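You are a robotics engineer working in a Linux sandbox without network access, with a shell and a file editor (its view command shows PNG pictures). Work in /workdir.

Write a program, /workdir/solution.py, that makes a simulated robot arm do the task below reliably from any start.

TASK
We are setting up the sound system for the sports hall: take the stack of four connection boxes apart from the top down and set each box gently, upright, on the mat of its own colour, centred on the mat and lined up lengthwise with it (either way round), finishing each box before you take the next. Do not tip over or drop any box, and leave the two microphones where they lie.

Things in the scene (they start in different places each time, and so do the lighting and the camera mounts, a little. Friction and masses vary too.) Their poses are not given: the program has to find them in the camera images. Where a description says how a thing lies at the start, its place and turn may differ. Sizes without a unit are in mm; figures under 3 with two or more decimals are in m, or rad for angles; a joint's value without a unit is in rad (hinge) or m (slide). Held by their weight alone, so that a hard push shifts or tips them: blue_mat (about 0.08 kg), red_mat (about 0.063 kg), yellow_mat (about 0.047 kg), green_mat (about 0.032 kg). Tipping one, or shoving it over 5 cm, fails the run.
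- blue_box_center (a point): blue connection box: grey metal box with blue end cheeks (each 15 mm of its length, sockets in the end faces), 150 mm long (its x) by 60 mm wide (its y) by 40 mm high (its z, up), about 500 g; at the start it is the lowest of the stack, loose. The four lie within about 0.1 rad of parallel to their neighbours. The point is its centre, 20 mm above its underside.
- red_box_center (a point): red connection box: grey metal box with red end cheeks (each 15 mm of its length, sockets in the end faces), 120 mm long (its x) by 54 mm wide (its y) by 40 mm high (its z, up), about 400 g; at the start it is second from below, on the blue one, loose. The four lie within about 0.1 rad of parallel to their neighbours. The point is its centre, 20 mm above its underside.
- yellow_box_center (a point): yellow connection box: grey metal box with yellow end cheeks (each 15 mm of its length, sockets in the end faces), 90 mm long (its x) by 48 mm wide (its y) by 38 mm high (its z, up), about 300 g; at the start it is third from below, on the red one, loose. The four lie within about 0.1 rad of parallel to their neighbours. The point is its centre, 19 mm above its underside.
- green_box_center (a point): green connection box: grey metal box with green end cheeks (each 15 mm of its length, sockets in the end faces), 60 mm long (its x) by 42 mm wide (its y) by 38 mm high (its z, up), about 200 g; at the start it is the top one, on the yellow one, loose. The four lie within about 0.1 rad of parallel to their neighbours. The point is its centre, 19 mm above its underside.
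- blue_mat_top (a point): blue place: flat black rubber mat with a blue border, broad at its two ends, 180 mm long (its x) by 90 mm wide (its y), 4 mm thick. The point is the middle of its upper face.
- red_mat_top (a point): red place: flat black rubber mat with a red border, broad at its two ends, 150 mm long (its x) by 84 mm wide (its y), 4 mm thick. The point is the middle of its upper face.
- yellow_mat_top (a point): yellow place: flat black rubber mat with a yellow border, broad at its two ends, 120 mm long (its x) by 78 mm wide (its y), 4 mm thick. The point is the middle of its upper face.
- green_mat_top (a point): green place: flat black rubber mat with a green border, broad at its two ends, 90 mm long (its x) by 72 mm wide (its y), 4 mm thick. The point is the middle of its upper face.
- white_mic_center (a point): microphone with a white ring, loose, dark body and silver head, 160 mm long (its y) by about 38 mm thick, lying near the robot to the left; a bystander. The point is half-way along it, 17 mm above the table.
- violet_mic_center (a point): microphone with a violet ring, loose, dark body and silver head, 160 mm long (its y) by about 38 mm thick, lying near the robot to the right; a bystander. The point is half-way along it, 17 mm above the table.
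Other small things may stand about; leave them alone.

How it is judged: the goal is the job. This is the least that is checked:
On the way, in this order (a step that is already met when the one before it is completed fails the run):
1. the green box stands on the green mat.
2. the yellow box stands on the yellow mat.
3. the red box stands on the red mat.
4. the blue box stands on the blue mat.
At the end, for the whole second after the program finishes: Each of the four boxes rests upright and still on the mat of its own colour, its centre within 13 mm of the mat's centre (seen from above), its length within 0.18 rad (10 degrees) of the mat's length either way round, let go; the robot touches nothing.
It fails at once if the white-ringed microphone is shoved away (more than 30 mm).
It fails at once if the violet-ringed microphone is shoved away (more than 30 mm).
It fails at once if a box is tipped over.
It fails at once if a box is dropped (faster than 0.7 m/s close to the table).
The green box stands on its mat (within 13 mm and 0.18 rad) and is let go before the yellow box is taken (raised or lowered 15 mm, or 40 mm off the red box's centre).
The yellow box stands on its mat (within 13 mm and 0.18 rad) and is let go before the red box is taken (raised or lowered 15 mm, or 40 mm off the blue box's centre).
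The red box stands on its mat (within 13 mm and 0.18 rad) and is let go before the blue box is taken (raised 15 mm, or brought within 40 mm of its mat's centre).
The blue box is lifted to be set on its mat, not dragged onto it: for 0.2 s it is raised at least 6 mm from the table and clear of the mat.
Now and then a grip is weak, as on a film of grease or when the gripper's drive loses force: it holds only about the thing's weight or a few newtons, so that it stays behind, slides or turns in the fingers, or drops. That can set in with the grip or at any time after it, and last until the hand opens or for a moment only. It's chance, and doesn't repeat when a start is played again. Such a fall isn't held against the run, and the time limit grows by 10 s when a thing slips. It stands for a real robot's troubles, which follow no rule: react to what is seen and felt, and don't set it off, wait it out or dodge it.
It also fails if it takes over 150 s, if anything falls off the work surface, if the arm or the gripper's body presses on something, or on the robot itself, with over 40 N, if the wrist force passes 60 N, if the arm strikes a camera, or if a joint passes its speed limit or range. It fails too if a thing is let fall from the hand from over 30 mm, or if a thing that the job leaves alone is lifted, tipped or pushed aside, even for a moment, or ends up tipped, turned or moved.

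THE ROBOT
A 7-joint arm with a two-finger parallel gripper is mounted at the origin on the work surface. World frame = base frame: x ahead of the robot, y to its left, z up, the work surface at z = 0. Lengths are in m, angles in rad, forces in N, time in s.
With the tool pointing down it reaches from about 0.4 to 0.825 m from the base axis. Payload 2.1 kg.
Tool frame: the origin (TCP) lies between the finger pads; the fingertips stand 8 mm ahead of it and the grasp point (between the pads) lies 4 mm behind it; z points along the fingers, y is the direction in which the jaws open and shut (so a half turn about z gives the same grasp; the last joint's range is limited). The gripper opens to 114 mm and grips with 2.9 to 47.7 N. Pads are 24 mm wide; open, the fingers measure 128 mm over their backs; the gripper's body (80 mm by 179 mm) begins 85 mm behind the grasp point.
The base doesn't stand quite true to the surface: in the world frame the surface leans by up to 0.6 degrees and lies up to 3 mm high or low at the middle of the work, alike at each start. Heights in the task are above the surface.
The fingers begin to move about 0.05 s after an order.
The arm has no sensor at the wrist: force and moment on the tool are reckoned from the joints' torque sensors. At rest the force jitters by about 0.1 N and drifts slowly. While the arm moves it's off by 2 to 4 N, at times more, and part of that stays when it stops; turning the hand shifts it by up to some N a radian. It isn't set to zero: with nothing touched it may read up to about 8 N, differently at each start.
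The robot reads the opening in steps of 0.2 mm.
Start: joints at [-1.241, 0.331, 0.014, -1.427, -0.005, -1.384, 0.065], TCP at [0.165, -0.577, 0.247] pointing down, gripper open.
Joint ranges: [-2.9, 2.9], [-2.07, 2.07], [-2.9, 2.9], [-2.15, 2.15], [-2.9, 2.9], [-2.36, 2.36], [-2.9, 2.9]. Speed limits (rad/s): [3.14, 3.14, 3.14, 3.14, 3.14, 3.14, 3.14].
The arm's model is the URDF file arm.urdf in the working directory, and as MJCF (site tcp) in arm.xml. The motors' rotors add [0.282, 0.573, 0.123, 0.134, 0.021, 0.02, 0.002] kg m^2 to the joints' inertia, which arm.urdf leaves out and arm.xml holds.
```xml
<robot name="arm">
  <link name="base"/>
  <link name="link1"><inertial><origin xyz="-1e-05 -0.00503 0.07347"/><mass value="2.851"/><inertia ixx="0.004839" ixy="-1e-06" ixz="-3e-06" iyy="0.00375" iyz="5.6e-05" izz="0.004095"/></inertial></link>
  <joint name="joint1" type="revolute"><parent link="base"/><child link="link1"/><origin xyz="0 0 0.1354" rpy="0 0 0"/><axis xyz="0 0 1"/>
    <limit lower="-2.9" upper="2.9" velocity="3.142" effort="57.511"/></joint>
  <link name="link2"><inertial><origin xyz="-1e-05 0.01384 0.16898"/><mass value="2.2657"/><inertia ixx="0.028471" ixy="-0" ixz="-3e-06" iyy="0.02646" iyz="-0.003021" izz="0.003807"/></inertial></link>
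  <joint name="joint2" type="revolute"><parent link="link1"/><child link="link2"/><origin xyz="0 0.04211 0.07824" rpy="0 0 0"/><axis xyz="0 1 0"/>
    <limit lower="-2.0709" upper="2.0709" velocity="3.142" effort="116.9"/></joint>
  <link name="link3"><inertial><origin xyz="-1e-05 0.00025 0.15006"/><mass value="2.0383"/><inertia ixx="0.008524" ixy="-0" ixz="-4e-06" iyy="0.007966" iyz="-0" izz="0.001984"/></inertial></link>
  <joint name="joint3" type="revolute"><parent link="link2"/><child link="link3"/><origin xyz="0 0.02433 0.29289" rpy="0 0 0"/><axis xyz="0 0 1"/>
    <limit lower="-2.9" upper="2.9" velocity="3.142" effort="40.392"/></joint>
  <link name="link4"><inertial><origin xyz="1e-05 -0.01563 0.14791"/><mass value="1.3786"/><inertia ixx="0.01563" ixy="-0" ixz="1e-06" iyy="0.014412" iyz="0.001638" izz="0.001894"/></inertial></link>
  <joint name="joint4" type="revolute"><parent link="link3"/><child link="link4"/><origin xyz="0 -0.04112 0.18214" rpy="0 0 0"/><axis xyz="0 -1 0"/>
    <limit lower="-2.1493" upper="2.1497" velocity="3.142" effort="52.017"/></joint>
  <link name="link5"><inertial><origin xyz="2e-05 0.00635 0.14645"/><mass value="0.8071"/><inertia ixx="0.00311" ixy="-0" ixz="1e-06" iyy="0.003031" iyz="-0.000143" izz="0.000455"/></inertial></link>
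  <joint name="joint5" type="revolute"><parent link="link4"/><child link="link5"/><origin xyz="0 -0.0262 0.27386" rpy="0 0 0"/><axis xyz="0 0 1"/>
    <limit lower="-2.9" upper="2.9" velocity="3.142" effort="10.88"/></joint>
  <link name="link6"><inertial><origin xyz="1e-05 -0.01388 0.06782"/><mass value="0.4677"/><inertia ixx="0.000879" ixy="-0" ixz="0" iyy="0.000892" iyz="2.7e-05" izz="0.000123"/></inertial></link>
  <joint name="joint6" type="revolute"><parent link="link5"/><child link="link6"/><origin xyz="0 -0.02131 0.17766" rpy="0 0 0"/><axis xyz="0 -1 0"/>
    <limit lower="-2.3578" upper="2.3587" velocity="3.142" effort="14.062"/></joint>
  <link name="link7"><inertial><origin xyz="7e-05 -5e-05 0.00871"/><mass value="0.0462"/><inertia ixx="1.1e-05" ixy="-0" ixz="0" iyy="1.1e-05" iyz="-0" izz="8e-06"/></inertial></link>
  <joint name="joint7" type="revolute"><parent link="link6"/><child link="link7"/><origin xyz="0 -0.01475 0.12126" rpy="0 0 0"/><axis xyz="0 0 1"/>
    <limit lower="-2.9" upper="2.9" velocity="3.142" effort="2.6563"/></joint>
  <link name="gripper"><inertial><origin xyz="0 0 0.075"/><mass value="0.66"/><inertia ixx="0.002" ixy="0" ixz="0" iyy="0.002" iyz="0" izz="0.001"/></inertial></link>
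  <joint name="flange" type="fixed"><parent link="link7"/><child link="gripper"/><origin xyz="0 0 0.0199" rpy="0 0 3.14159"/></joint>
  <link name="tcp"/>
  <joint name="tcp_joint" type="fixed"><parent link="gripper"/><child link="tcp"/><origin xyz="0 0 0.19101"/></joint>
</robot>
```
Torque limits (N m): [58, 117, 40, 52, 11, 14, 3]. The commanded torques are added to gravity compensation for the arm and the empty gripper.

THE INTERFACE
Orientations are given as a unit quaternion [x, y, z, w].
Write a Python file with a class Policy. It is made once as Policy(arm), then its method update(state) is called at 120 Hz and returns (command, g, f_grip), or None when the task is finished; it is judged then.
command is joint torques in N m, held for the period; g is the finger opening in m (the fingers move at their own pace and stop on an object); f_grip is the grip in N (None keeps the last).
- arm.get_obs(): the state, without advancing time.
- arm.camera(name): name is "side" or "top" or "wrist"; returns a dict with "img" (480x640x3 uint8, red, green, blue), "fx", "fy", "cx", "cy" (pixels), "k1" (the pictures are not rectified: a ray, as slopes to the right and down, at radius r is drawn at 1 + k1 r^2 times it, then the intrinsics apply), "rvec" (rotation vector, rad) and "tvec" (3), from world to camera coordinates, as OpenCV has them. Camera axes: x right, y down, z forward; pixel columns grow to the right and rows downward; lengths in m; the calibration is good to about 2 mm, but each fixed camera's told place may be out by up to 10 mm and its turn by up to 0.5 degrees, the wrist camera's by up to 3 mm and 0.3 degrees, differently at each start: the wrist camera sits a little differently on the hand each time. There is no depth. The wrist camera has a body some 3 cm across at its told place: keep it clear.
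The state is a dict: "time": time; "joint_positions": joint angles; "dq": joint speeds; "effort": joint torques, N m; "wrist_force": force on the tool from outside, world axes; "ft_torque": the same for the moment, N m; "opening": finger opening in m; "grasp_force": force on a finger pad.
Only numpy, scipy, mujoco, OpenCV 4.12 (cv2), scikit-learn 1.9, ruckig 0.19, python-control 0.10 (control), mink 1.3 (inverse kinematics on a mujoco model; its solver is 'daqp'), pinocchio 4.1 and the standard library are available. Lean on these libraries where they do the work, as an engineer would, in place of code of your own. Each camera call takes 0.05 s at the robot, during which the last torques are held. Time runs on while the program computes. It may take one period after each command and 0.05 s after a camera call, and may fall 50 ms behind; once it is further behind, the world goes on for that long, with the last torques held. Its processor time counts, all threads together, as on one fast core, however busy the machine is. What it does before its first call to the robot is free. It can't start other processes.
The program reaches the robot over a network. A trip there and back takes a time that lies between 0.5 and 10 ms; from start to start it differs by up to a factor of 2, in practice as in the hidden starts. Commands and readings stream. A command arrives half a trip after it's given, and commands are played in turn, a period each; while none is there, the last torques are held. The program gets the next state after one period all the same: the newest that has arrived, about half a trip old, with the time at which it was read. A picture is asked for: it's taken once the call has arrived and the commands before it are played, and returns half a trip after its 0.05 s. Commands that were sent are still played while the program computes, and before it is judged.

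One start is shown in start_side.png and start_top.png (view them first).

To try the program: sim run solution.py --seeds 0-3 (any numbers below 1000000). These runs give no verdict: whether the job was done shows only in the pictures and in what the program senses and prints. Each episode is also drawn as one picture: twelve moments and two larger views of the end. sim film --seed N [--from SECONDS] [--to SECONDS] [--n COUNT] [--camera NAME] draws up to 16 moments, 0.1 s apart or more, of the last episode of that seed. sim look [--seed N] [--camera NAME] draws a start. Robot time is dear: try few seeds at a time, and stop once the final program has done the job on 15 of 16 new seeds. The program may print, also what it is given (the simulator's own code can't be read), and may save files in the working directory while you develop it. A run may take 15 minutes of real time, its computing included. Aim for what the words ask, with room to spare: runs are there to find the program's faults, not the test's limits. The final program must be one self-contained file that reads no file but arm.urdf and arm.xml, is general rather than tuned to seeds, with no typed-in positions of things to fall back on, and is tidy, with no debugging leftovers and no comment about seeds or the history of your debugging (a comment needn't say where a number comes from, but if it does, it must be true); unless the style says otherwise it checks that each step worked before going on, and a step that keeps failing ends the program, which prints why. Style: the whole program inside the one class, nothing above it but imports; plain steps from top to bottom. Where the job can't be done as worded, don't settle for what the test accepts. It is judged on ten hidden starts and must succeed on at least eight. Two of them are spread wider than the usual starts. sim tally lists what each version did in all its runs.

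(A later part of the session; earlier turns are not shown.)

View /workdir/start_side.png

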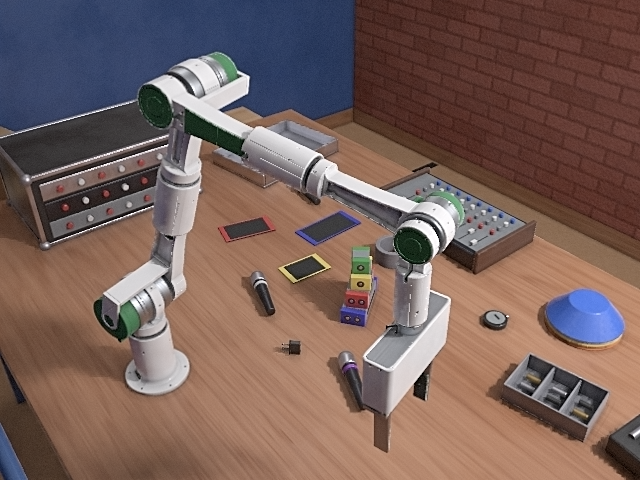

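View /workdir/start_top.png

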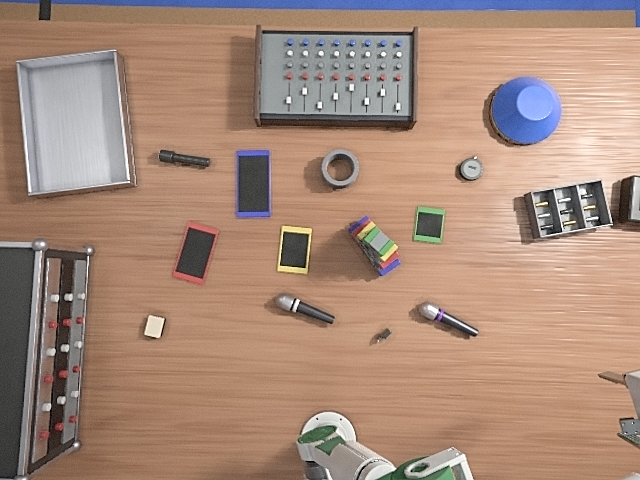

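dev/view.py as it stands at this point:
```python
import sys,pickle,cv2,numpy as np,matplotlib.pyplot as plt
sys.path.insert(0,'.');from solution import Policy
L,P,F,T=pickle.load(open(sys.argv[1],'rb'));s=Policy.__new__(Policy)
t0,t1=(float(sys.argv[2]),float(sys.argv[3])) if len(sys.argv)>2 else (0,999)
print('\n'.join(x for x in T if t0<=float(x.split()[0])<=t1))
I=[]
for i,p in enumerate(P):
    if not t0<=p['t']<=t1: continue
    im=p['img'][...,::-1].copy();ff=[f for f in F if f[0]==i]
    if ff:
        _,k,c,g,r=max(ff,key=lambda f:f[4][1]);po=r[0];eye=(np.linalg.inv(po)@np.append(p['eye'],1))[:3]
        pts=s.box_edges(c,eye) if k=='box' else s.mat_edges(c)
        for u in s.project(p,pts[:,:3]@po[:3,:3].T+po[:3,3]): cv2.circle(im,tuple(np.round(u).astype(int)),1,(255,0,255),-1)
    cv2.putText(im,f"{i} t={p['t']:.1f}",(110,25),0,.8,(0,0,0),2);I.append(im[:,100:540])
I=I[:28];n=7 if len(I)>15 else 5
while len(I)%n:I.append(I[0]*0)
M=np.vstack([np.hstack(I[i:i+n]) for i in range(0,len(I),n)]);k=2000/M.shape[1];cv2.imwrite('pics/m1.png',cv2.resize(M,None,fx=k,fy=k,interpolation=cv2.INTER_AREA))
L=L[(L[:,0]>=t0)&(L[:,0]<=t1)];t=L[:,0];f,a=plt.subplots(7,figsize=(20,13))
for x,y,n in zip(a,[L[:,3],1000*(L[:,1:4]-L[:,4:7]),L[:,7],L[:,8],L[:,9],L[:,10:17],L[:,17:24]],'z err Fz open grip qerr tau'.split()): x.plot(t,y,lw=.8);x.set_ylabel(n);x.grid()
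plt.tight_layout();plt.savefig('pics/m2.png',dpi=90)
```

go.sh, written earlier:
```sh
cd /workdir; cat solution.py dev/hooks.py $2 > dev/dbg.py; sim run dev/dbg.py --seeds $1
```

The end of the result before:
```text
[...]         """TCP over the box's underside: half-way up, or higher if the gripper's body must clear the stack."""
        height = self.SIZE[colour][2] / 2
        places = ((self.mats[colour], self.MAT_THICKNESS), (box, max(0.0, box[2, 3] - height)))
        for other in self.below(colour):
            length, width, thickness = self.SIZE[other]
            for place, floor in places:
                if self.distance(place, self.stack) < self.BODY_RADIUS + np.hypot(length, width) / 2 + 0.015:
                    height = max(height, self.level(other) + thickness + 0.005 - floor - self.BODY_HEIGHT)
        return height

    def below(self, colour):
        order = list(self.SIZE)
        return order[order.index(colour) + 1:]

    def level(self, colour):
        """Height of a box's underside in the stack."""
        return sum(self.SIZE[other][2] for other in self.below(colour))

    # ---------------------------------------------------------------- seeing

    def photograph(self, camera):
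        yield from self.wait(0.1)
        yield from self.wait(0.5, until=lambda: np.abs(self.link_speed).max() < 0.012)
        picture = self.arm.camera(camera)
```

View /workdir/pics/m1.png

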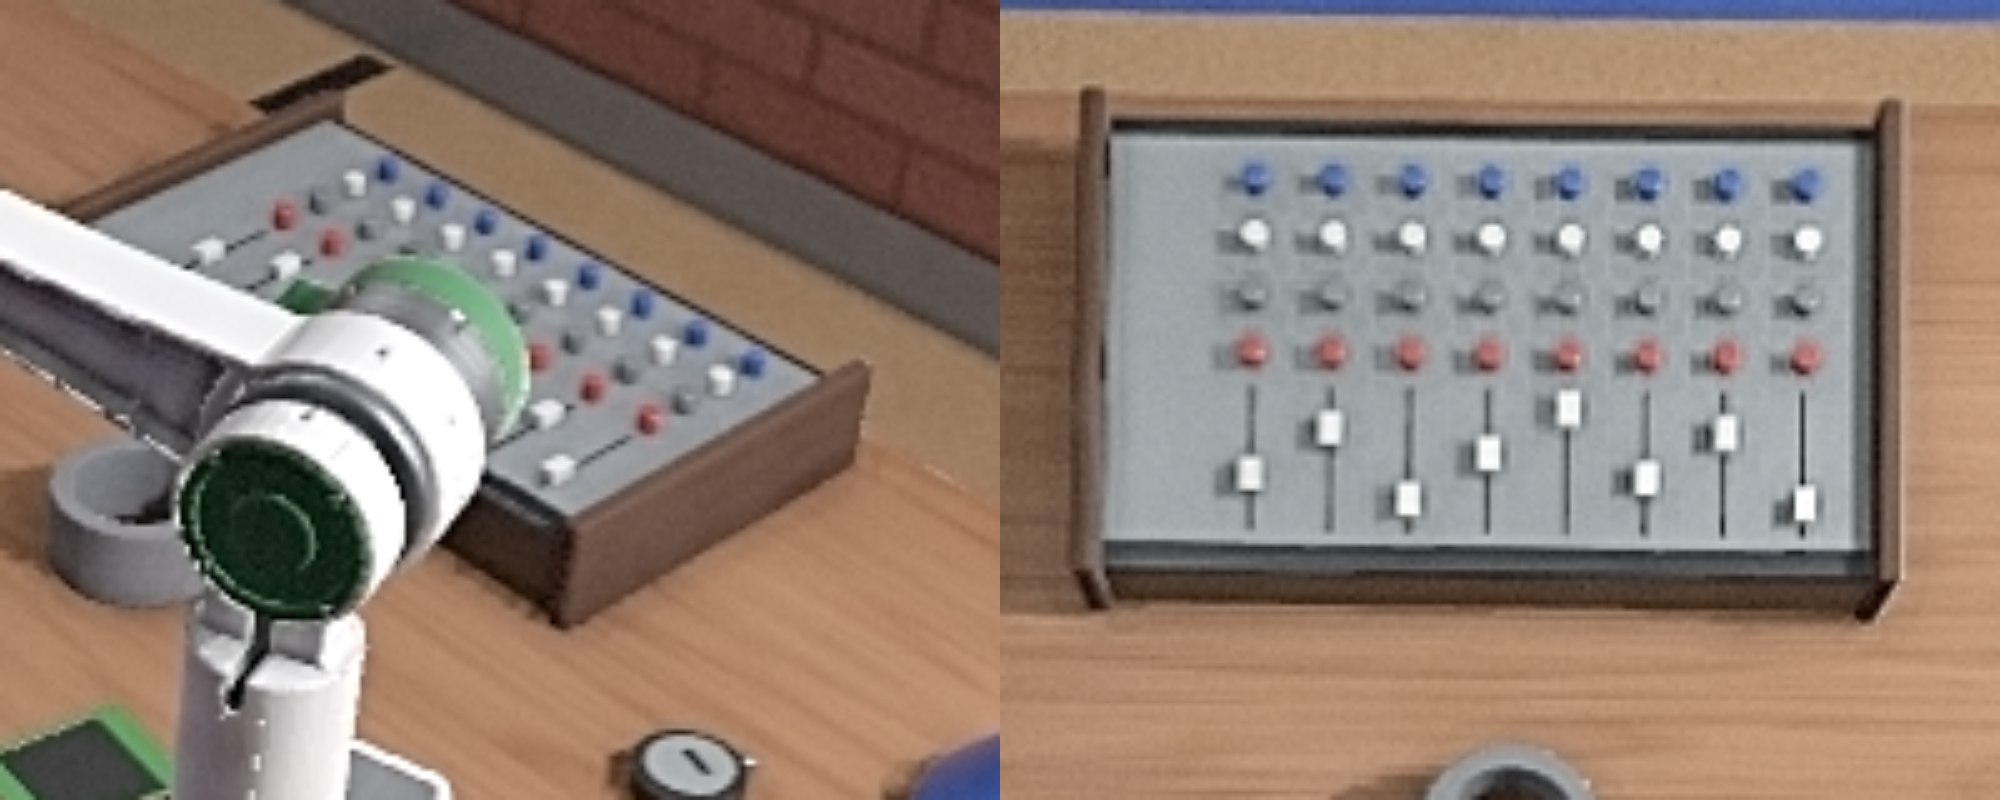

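```bash
cd /workdir; cat dev/edh.py - > dev/ed9.py <<'E'
R('''            yield from self.move(self.at_height(mat, high), pace=0.8, until=lambda: lost() or past_stack())
            if past_stack():
                yield from self.move(self.at_height(mat, low), pace=0.8, until=lost)
''','''            for goal, within in self.route(mat):
                def leg_done():
                    return lost() or self.distance(self.hand, goal) < within

                yield from self.move(self.at_height(goal, high), 0.8, until=lambda: leg_done() or past_stack())
                if past_stack():
                    yield from self.move(self.at_height(goal, low), 0.8, until=leg_done)
''')
R('''    def set_down''','''    def route(self, mat):
        """Legs as (goal, how near to pass it). Long swings keep in from the gear at the table's far edge."""
        radius = np.hypot(*mat[:2, 3])
        if radius < self.SWING_RADIUS or self.distance(self.hand, mat) < 0.3:
            return [(mat, 0.0)]
        via = mat.copy()
        via[:2, 3] *= self.SWING_RADIUS / radius
        return [(via, 0.1), (mat, 0.0)]

    def set_down''')
R("    LIFT = 0.018\n","    LIFT = 0.018          # of a box's underside over the stack\n    SWING_RADIUS = 0.62\n")
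R("thickness + 0.005 - floor","thickness + 0.008 - floor")
R('''            ahead = np.array([0.55, 0.0])
            span = (0.40, 0.75)
''','')
R('''        """Rough poses, from the top camera."""
''','''        """Rough poses, from the top camera, searched for over the whole table ahead of the arm."""
        ahead, span = (0.55, 0.0), (0.40, 0.75)
''')
R('''        yield from self.wait(0.3, until=lambda: self.state["grasp_force"]''','''        # Fingers that have lost their box need a moment to shut.
        yield from self.wait(0.3, until=lambda: self.state["grasp_force"]''')
R('''    def advance(self):
''','''    def advance(self):
        """Takes the plan one period on. True at its end."""
''')
open('solution.py','w').write(s)
E
python3 dev/ed9.py; sh dev/go.sh 133 | tee /tmp/o; grep -q Done /tmp/o && sh dev/go.sh 122; for f in $(ls -t dev/run_*|head -2); do python3 dev/view.py $f | grep -E "lower True|slipped"; done
```

```text
seed 133: ran (58.48 s)
  peaks (forces smoothed over 0.04 s; joint_speed as a share of its limit): {'wrist_N': 7.69, 'joint_speed': 0.58}
  printed:
    The green box stands on its mat, 0.7 mm off centre.
    The yellow box stands on its mat, 0.5 mm off centre.
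    The red box stands on its mat, 0.5 mm off centre.
    The blue box stands on its mat, 0.7 mm off centre.
    Done: all four boxes stand on their mats.
    dev/run_85940.pkl
seed 133 drawn, picture: /workdir/pics/film_35_133.png
1 run
seed 122: ran (55.55 s, 0.11 s of it while the program computed)
  peaks (forces smoothed over 0.04 s; joint_speed as a share of its limit): {'wrist_N': 6.9, 'joint_speed': 0.58}
  printed:
    The green box stands on its mat, 0.4 mm off centre.
    The yellow box stands on its mat, 0.3 mm off centre.
    The red box stands on its mat, 0.7 mm off centre.
    The blue box stands on its mat, 1.0 mm off centre.
    Done: all four boxes stand on their mats.
    dev/run_55267.pkl
seed 122 drawn, picture: /workdir/pics/film_36_122.png
1 run
14.00 slipped False [-0.4 -0.4 -2. ] [-0.008 -0.001 -0.   ] 0.041778 39.99949514865875
16.49 slipped False [-0.4 -0.4 -2. ] [-0.008 -0.001 -0.   ] 0.041778 39.999409317970276
18.41 lower True err [0.1 0.6 6.3] dF 7.0
25.62 slipped False [-0.7 -0.4 -1.6] [-0.002 -0.002 -0.   ] 0.047897 39.99924123287201
27.57 slipped False [-0.7 -0.4 -1.6] [-0.002 -0.002 -0.   ] 0.047897 39.999414682388306
29.52 lower True err [ 0.1 -0.   5.5] dF 8.3
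36.08 slipped False [ 0.  -0.5 -0.8] [-0.    -0.002  0.   ] 0.053805 39.99994933605194
38.66 slipped False [ 0.  -0.5 -0.8] [-0.    -0.002  0.   ] 0.053805 39.999496936798096
40.49 lower True err [-0.1  0.6  7.3] dF 8.8
47.09 slipped False [-0.2 -0.6  1.6] [-0.006 -0.001 -0.   ] 0.059924000000000005 39.99677002429962
50.56 slipped False [-0.2 -0.6  1.6] [-0.006 -0.001 -0.   ] 0.059924000000000005 39.99722242355347
52.14 lower True err [ 0.2  0.6 11.3] dF 7.9
15.19 slipped False [ -0.9   0.3 -15. ] [-0.006  0.002 -0.   ] 0.041778 39.98703181743622
17.82 slipped False [ -0.9   0.3 -15. ] [-0.006  0.002 -0.   ] 0.041778 39.987112283706665
19.52 lower True err [-0.1  0.3  9.4] dF 7.7
26.20 slipped False [-0.6 -0.2 -1.8] [ 0.008 -0.    -0.   ] 0.047897 39.94491219520569
29.51 slipped False [-0.6 -0.2 -1.8] [ 0.008 -0.    -0.   ] 0.047897 39.944531321525574
31.33 lower True err [-0.  -0.   7.5] dF 7.4
39.06 slipped False [-0.3  0.1 -1.5] [ 0.    -0.002  0.   ] 0.053805 39.95901346206665
41.57 slipped False [-0.3  0.1 -1.5] [ 0.    -0.002  0.   ] 0.053805 39.95856285095215
43.27 lower True err [-0.1  0.2  8.8] dF 7.9
50.34 slipped False [0.2 0.1 0.5] [ 0.    -0.002 -0.   ] 0.059924000000000005 39.94916796684265
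53.61 slipped False [0.2 0.1 0.5] [ 0.    -0.002 -0.   ] 0.059924000000000005 39.94948446750641
55.18 lower True err [-0.1  0.1 11.4] dF 7.8
```

```bash
cd /workdir; sim run solution.py --seeds 2000-2003; sim run solution.py --seeds 2004-2007
```

```text
seed 2000: ran (56.96 s, 0.05 s of it while the program computed)
  peaks (forces smoothed over 0.04 s; joint_speed as a share of its limit): {'wrist_N': 6.38, 'joint_speed': 0.61}
  printed:
    The green box stands on its mat, 0.8 mm off centre.
    The yellow box stands on its mat, 1.1 mm off centre.
    The red box stands on its mat, 0.5 mm off centre.
    The blue box stands on its mat, 0.5 mm off centre.
    Done: all four boxes stand on their mats.
seed 2001: ran (60.78 s)
  peaks (forces smoothed over 0.04 s; joint_speed as a share of its limit): {'wrist_N': 7.55, 'joint_speed': 0.51}
  printed:
    The grip on the green box gave as it was lifted.
    The green box stands on its mat, 1.0 mm off centre.
    The yellow box stands on its mat, 0.5 mm off centre.
    The red box stands on its mat, 1.0 mm off centre.
    The blue box stands on its mat, 0.8 mm off centre.
    Done: all four boxes stand on their mats.
seed 2002: ran (58.68 s, 0.07 s of it while the program computed)
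  peaks (forces smoothed over 0.04 s; joint_speed as a share of its limit): {'wrist_N': 7.18, 'joint_speed': 0.36}
  printed:
    The green box stands on its mat, 0.5 mm off centre.
    The yellow box stands on its mat, 0.2 mm off centre.
    The red box stands on its mat, 0.5 mm off centre.
    The blue box stands on its mat, 0.5 mm off centre.
    Done: all four boxes stand on their mats.
seed 2003: ran (56.11 s, 0.06 s of it while the program computed)
  peaks (forces smoothed over 0.04 s; joint_speed as a share of its limit): {'wrist_N': 8.04, 'joint_speed': 0.62}
  printed:
    The green box stands on its mat, 0.7 mm off centre.
    The yellow box stands on its mat, 1.0 mm off centre.
    The red box stands on its mat, 0.9 mm off centre.
    The blue box stands on its mat, 1.5 mm off centre.
    Done: all four boxes stand on their mats.
seed 2000 drawn, picture: /workdir/pics/film_40_2000.png
seed 2001 drawn, picture: /workdir/pics/film_40_2001.png
seed 2002 drawn, picture: /workdir/pics/film_40_2002.png
seed 2003 drawn, picture: /workdir/pics/film_40_2003.png
4 run
seed 2004: ran (58.13 s)
  peaks (forces smoothed over 0.04 s; joint_speed as a share of its limit): {'wrist_N': 6.62, 'joint_speed': 0.51}
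  printed:
    The green box stands on its mat, 0.4 mm off centre.
    The yellow box stands on its mat, 0.8 mm off centre.
    The red box stands on its mat, 0.6 mm off centre.
    The blue box stands on its mat, 0.5 mm off centre.
    Done: all four boxes stand on their mats.
seed 2005: ran (57.84 s)
  peaks (forces smoothed over 0.04 s; joint_speed as a share of its limit): {'wrist_N': 6.81, 'joint_speed': 0.63}
  printed:
    The green box stands on its mat, 0.7 mm off centre.
    The yellow box stands on its mat, 0.6 mm off centre.
    The red box stands on its mat, 0.4 mm off centre.
    The blue box stands on its mat, 0.6 mm off centre.
    Done: all four boxes stand on their mats.
seed 2006: ran (59.63 s, 0.11 s of it while the program computed)
  peaks (forces smoothed over 0.04 s; joint_speed as a share of its limit): {'wrist_N': 5.9, 'joint_speed': 0.59}
  printed:
    The green box stands on its mat, 0.9 mm off centre.
    The yellow box stands on its mat, 0.8 mm off centre.
    The red box stands on its mat, 0.7 mm off centre.
    The fingers have no firm hold of the blue box.
    The blue box stands on its mat, 1.1 mm off centre.
    Done: all four boxes stand on their mats.
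seed 2007: ran (63.48 s, 0.12 s of it while the program computed)
  peaks (forces smoothed over 0.04 s; joint_speed as a share of its limit): {'wrist_N': 5.78, 'joint_speed': 0.53}
  printed:
    The green box stands on its mat, 1.1 mm off centre.
    The grip on the yellow box gave as it was lifted.
    The yellow box stands on its mat, 1.1 mm off centre.
    The red box stands on its mat, 1.1 mm off centre.
    The blue box stands on its mat, 1.1 mm off centre.
    Done: all four boxes stand on their mats.
seed 2004 drawn, picture: /workdir/pics/film_44_2004.png
seed 2005 drawn, picture: /workdir/pics/film_44_2005.png
seed 2006 drawn, picture: /workdir/pics/film_44_2006.png
seed 2007 drawn, picture: /workdir/pics/film_44_2007.png
4 run
```

```bash
cd /workdir; sim run solution.py --seeds 2008-2011; sim run solution.py --seeds 2012-2015; python3 -c "
import cv2,glob,numpy as np,subprocess
O=[]
for s in range(2000,2016):
    e=cv2.imread(glob.glob(f'pics/film_*_{s}.png')[0])[-450:,600:]
    p=subprocess.run(['sim','look','--seed',str(s),'--camera','top'],capture_output=True,text=True).stdout.split()[-1]
    a=cv2.resize(cv2.imread(p),(600,450),interpolation=cv2.INTER_AREA)
    O.append(cv2.resize(cv2.addWeighted(a,.35,e,.65,0)[95:370,100:500],None,fx=1.25,fy=1.25))
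cv2.imwrite('pics/m1.png',np.vstack([np.hstack(O[i:i+4]) for i in range(0,16,4)]))"; sim tally solution.py | tail -20
```

View /workdir/pics/m1.png

```text
seed 2008: ran (55.72 s)
  peaks (forces smoothed over 0.04 s; joint_speed as a share of its limit): {'wrist_N': 6.34, 'joint_speed': 0.52}
  printed:
    The green box stands on its mat, 2.0 mm off centre.
    The yellow box stands on its mat, 1.4 mm off centre.
    The red box stands on its mat, 0.6 mm off centre.
    The blue box stands on its mat, 2.0 mm off centre.
    Done: all four boxes stand on their mats.
seed 2009: ran (65.46 s, 0.08 s of it while the program computed)
  peaks (forces smoothed over 0.04 s; joint_speed as a share of its limit): {'wrist_N': 5.55, 'joint_speed': 0.29}
  printed:
    The green box stands on its mat, 1.1 mm off centre.
    The grip on the yellow box gave as it was lifted.
    The yellow box stands on its mat, 0.8 mm off centre.
    The red box stands on its mat, 1.2 mm off centre.
    The blue box stands on its mat, 1.1 mm off centre.
    Done: all four boxes stand on their mats.
seed 2010: ran (55.91 s, 0.14 s of it while the program computed)
  peaks (forces smoothed over 0.04 s; joint_speed as a share of its limit): {'wrist_N': 6.78, 'joint_speed': 0.6}
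  printed:
    The green box stands on its mat, 1.6 mm off centre.
    The yellow box stands on its mat, 0.9 mm off centre.
    The red box stands on its mat, 1.0 mm off centre.
    The blue box stands on its mat, 0.8 mm off centre.
    Done: all four boxes stand on their mats.
seed 2011: ran (55.83 s)
  peaks (forces smoothed over 0.04 s; joint_speed as a share of its limit): {'wrist_N': 6.89, 'joint_speed': 0.4}
  printed:
    The green box stands on its mat, 0.7 mm off centre.
    The yellow box stands on its mat, 1.0 mm off centre.
    The red box stands on its mat, 0.8 mm off centre.
    The blue box stands on its mat, 0.9 mm off centre.
    Done: all four boxes stand on their mats.
seed 2008 drawn, picture: /workdir/pics/film_48_2008.png
seed 2009 drawn, picture: /workdir/pics/film_48_2009.png
seed 2010 drawn, picture: /workdir/pics/film_48_2010.png
seed 2011 drawn, picture: /workdir/pics/film_48_2011.png
4 run
seed 2012: ran (66.34 s, 0.18 s of it while the program computed)
  peaks (forces smoothed over 0.04 s; joint_speed as a share of its limit): {'wrist_N': 5.82, 'joint_speed': 0.62}
  printed:
    The green box stands on its mat, 0.6 mm off centre.
    The yellow box stands on its mat, 0.6 mm off centre.
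    The red box stands on its mat, 0.8 mm off centre.
    The grip on the blue box gave as it was lifted.
    The blue box stands on its mat, 1.0 mm off centre.
    Done: all four boxes stand on their mats.
seed 2013: ran (58.33 s, 0.32 s of it while the program computed)
  peaks (forces smoothed over 0.04 s; joint_speed as a share of its limit): {'wrist_N': 6.88, 'joint_speed': 0.34}
  printed:
    The green box stands on its mat, 1.2 mm off centre.
    The yellow box stands on its mat, 1.0 mm off centre.
    The red box stands on its mat, 0.5 mm off centre.
    The blue box has shifted in the fingers.
    The blue box stands on its mat, 2.1 mm off centre.
    Done: all four boxes stand on their mats.
seed 2014: ran (55.88 s)
  peaks (forces smoothed over 0.04 s; joint_speed as a share of its limit): {'wrist_N': 7.74, 'joint_speed': 0.6}
  printed:
    The green box stands on its mat, 0.9 mm off centre.
    The yellow box stands on its mat, 0.8 mm off centre.
    The red box stands on its mat, 1.0 mm off centre.
    The blue box stands on its mat, 0.9 mm off centre.
    Done: all four boxes stand on their mats.
seed 2015: ran (62.08 s, 0.28 s of it while the program computed)
  peaks (forces smoothed over 0.04 s; joint_speed as a share of its limit): {'wrist_N': 7.07, 'joint_speed': 0.58}
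  printed:
    The green box stands on its mat, 0.7 mm off centre.
    The yellow box stands on its mat, 1.2 mm off centre.
    The red box stands on its mat, 0.8 mm off centre.
    The grip on the blue box gave as it was lifted.
    The blue box stands on its mat, 1.4 mm off centre.
    Done: all four boxes stand on their mats.
seed 2012 drawn, picture: /workdir/pics/film_52_2012.png
seed 2013 drawn, picture: /workdir/pics/film_52_2013.png
seed 2014 drawn, picture: /workdir/pics/film_52_2014.png
seed 2015 drawn, picture: /workdir/pics/film_52_2015.png
4 run
version 1, dev/probe.py: 1 runs, on seeds 0; peak wrist force 2 N, highest fall 0 mm, largest shift of a thing to be left alone 0 mm
version 2, dev/dbg.py: 1 runs, on seeds 0; peak wrist force 6 N, highest fall 0 mm, largest shift of a thing to be left alone 0 mm
version 3, dev/dbg.py: 4 runs, on seeds 1-4; peak wrist force 6 N, highest fall 0 mm, largest shift of a thing to be left alone 0 mm
version 4, dev/dbg.py: 2 runs, on seeds 1-2; peak wrist force 4 N, highest fall 0 mm, largest shift of a thing to be left alone 0 mm
version 5, dev/dbg.py: 6 runs, on seeds 1-6; peak wrist force 8 N, highest fall 1 mm, largest shift of a thing to be left alone 0 mm
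version 6, dev/dbg.py: 6 runs, on seeds 7-12; peak wrist force 2 N, highest fall 0 mm, largest shift of a thing to be left alone 0 mm
version 7, dev/dbg.py: 6 runs, on seeds 7-12; peak wrist force 8 N, highest fall 0 mm, largest shift of a thing to be left alone 0 mm
version 8, dev/dbg.py: 3 runs, on seeds 13-15; peak wrist force 36 N, highest fall 88 mm, largest shift of a thing to be left alone 10 mm
version 9, dev/dbg.py: 4 runs, on seeds 14-17; peak wrist force 53 N, highest fall 90 mm, largest shift of a thing to be left alone 0 mm
version 10, dev/dbg.py: 1 runs, on seeds 14; peak wrist force 17 N, highest fall 18 mm, largest shift of a thing to be left alone 0 mm
version 11, dev/dbg.py: 2 runs, on seeds 122,133; peak wrist force 8 N, highest fall 0 mm, largest shift of a thing to be left alone 0 mm
version 12, solution.py as it stands: 16 runs, on seeds 2000-2015; peak wrist force 8 N, highest fall 0 mm, largest shift of a thing to be left alone 0 mm
```

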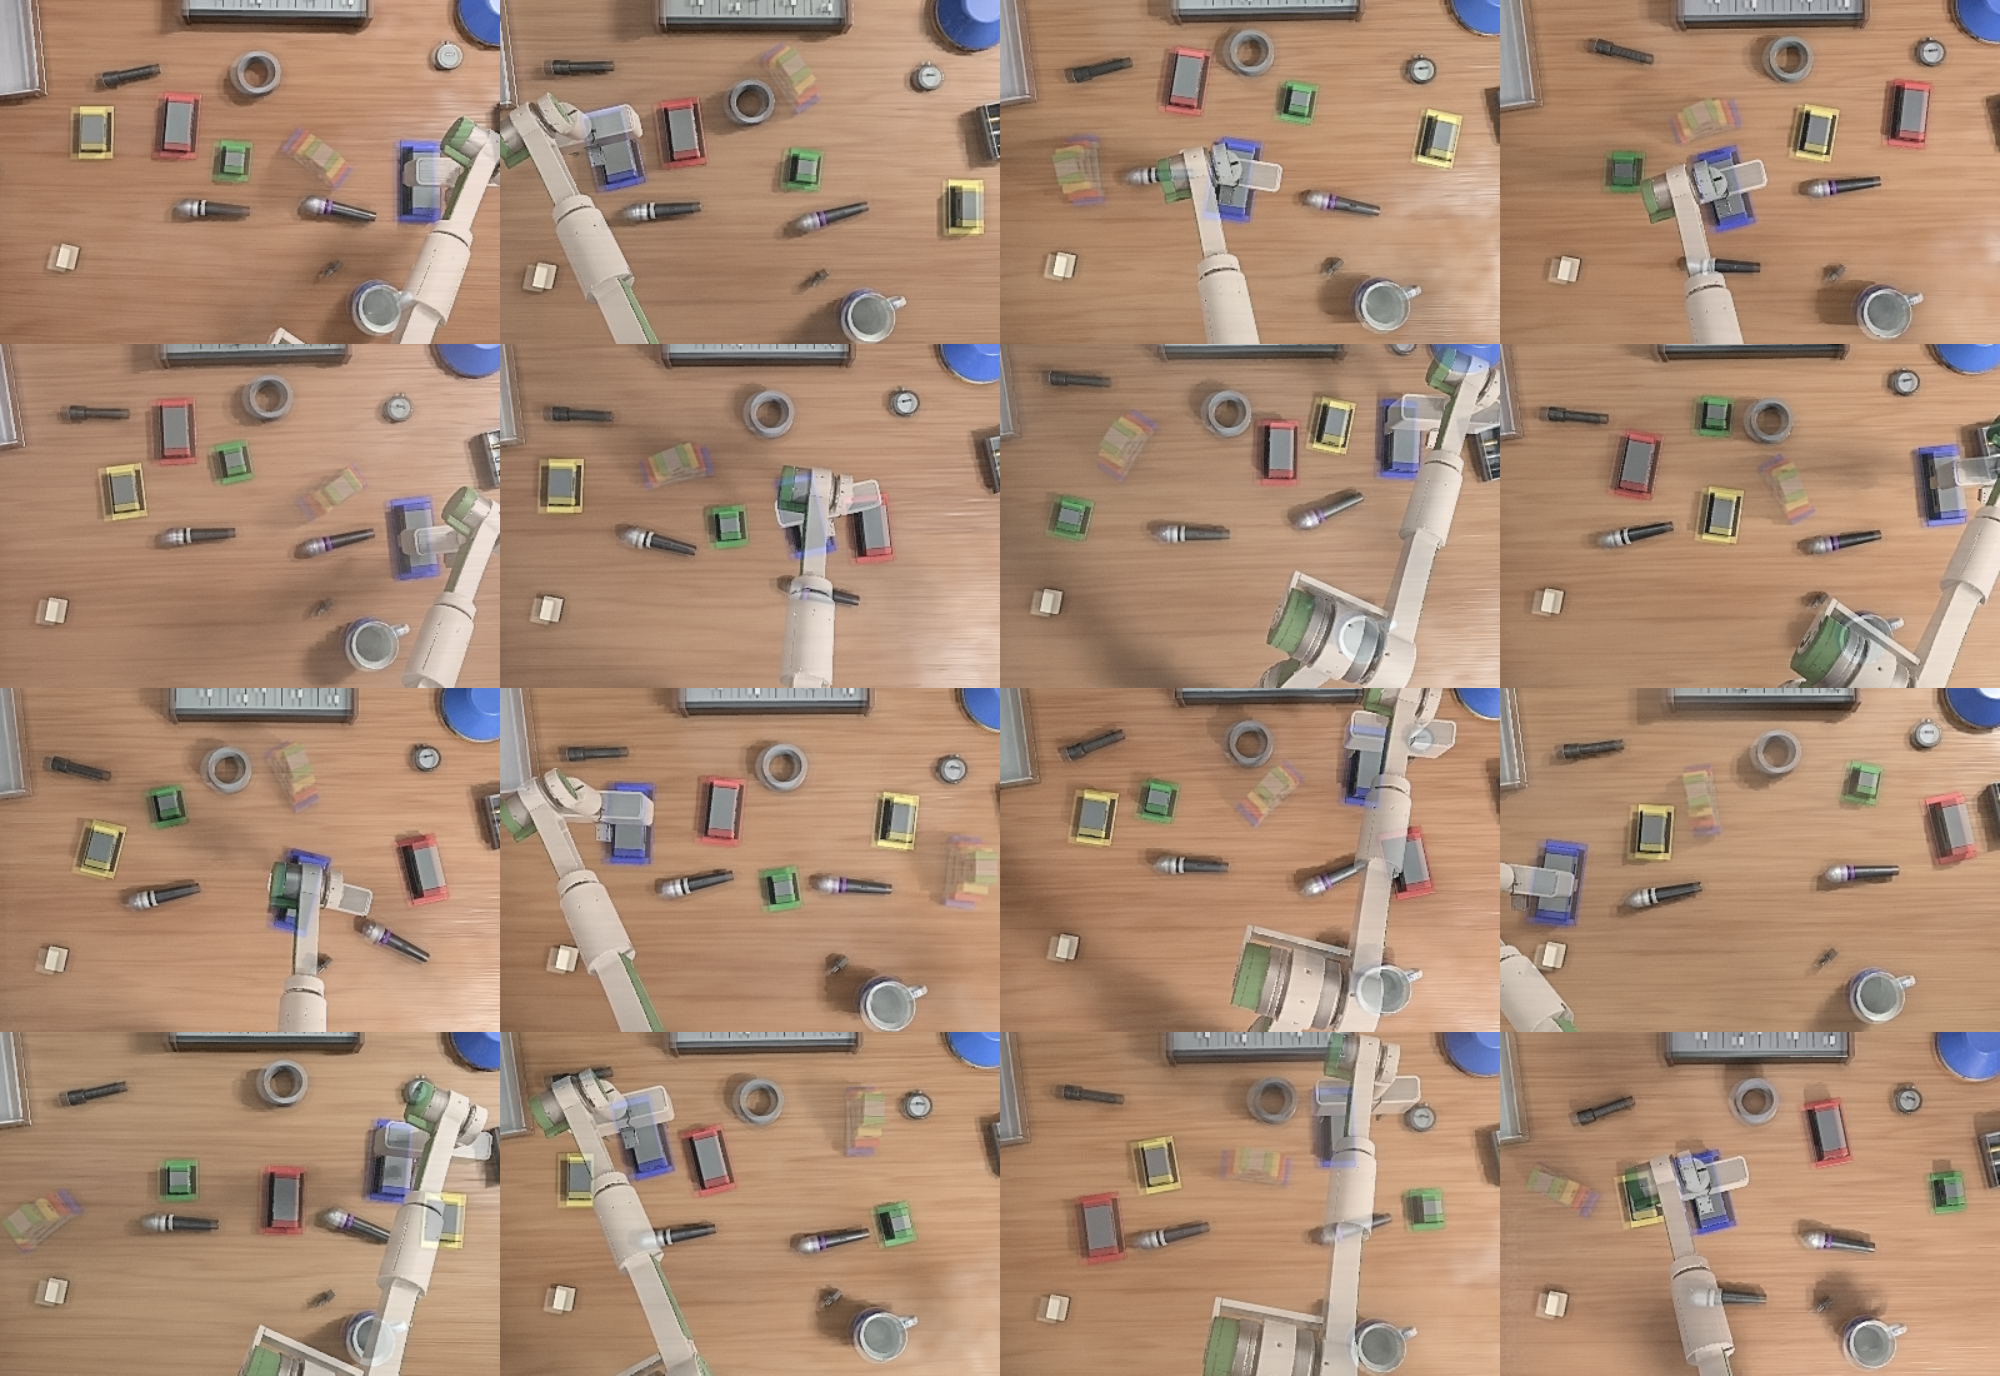

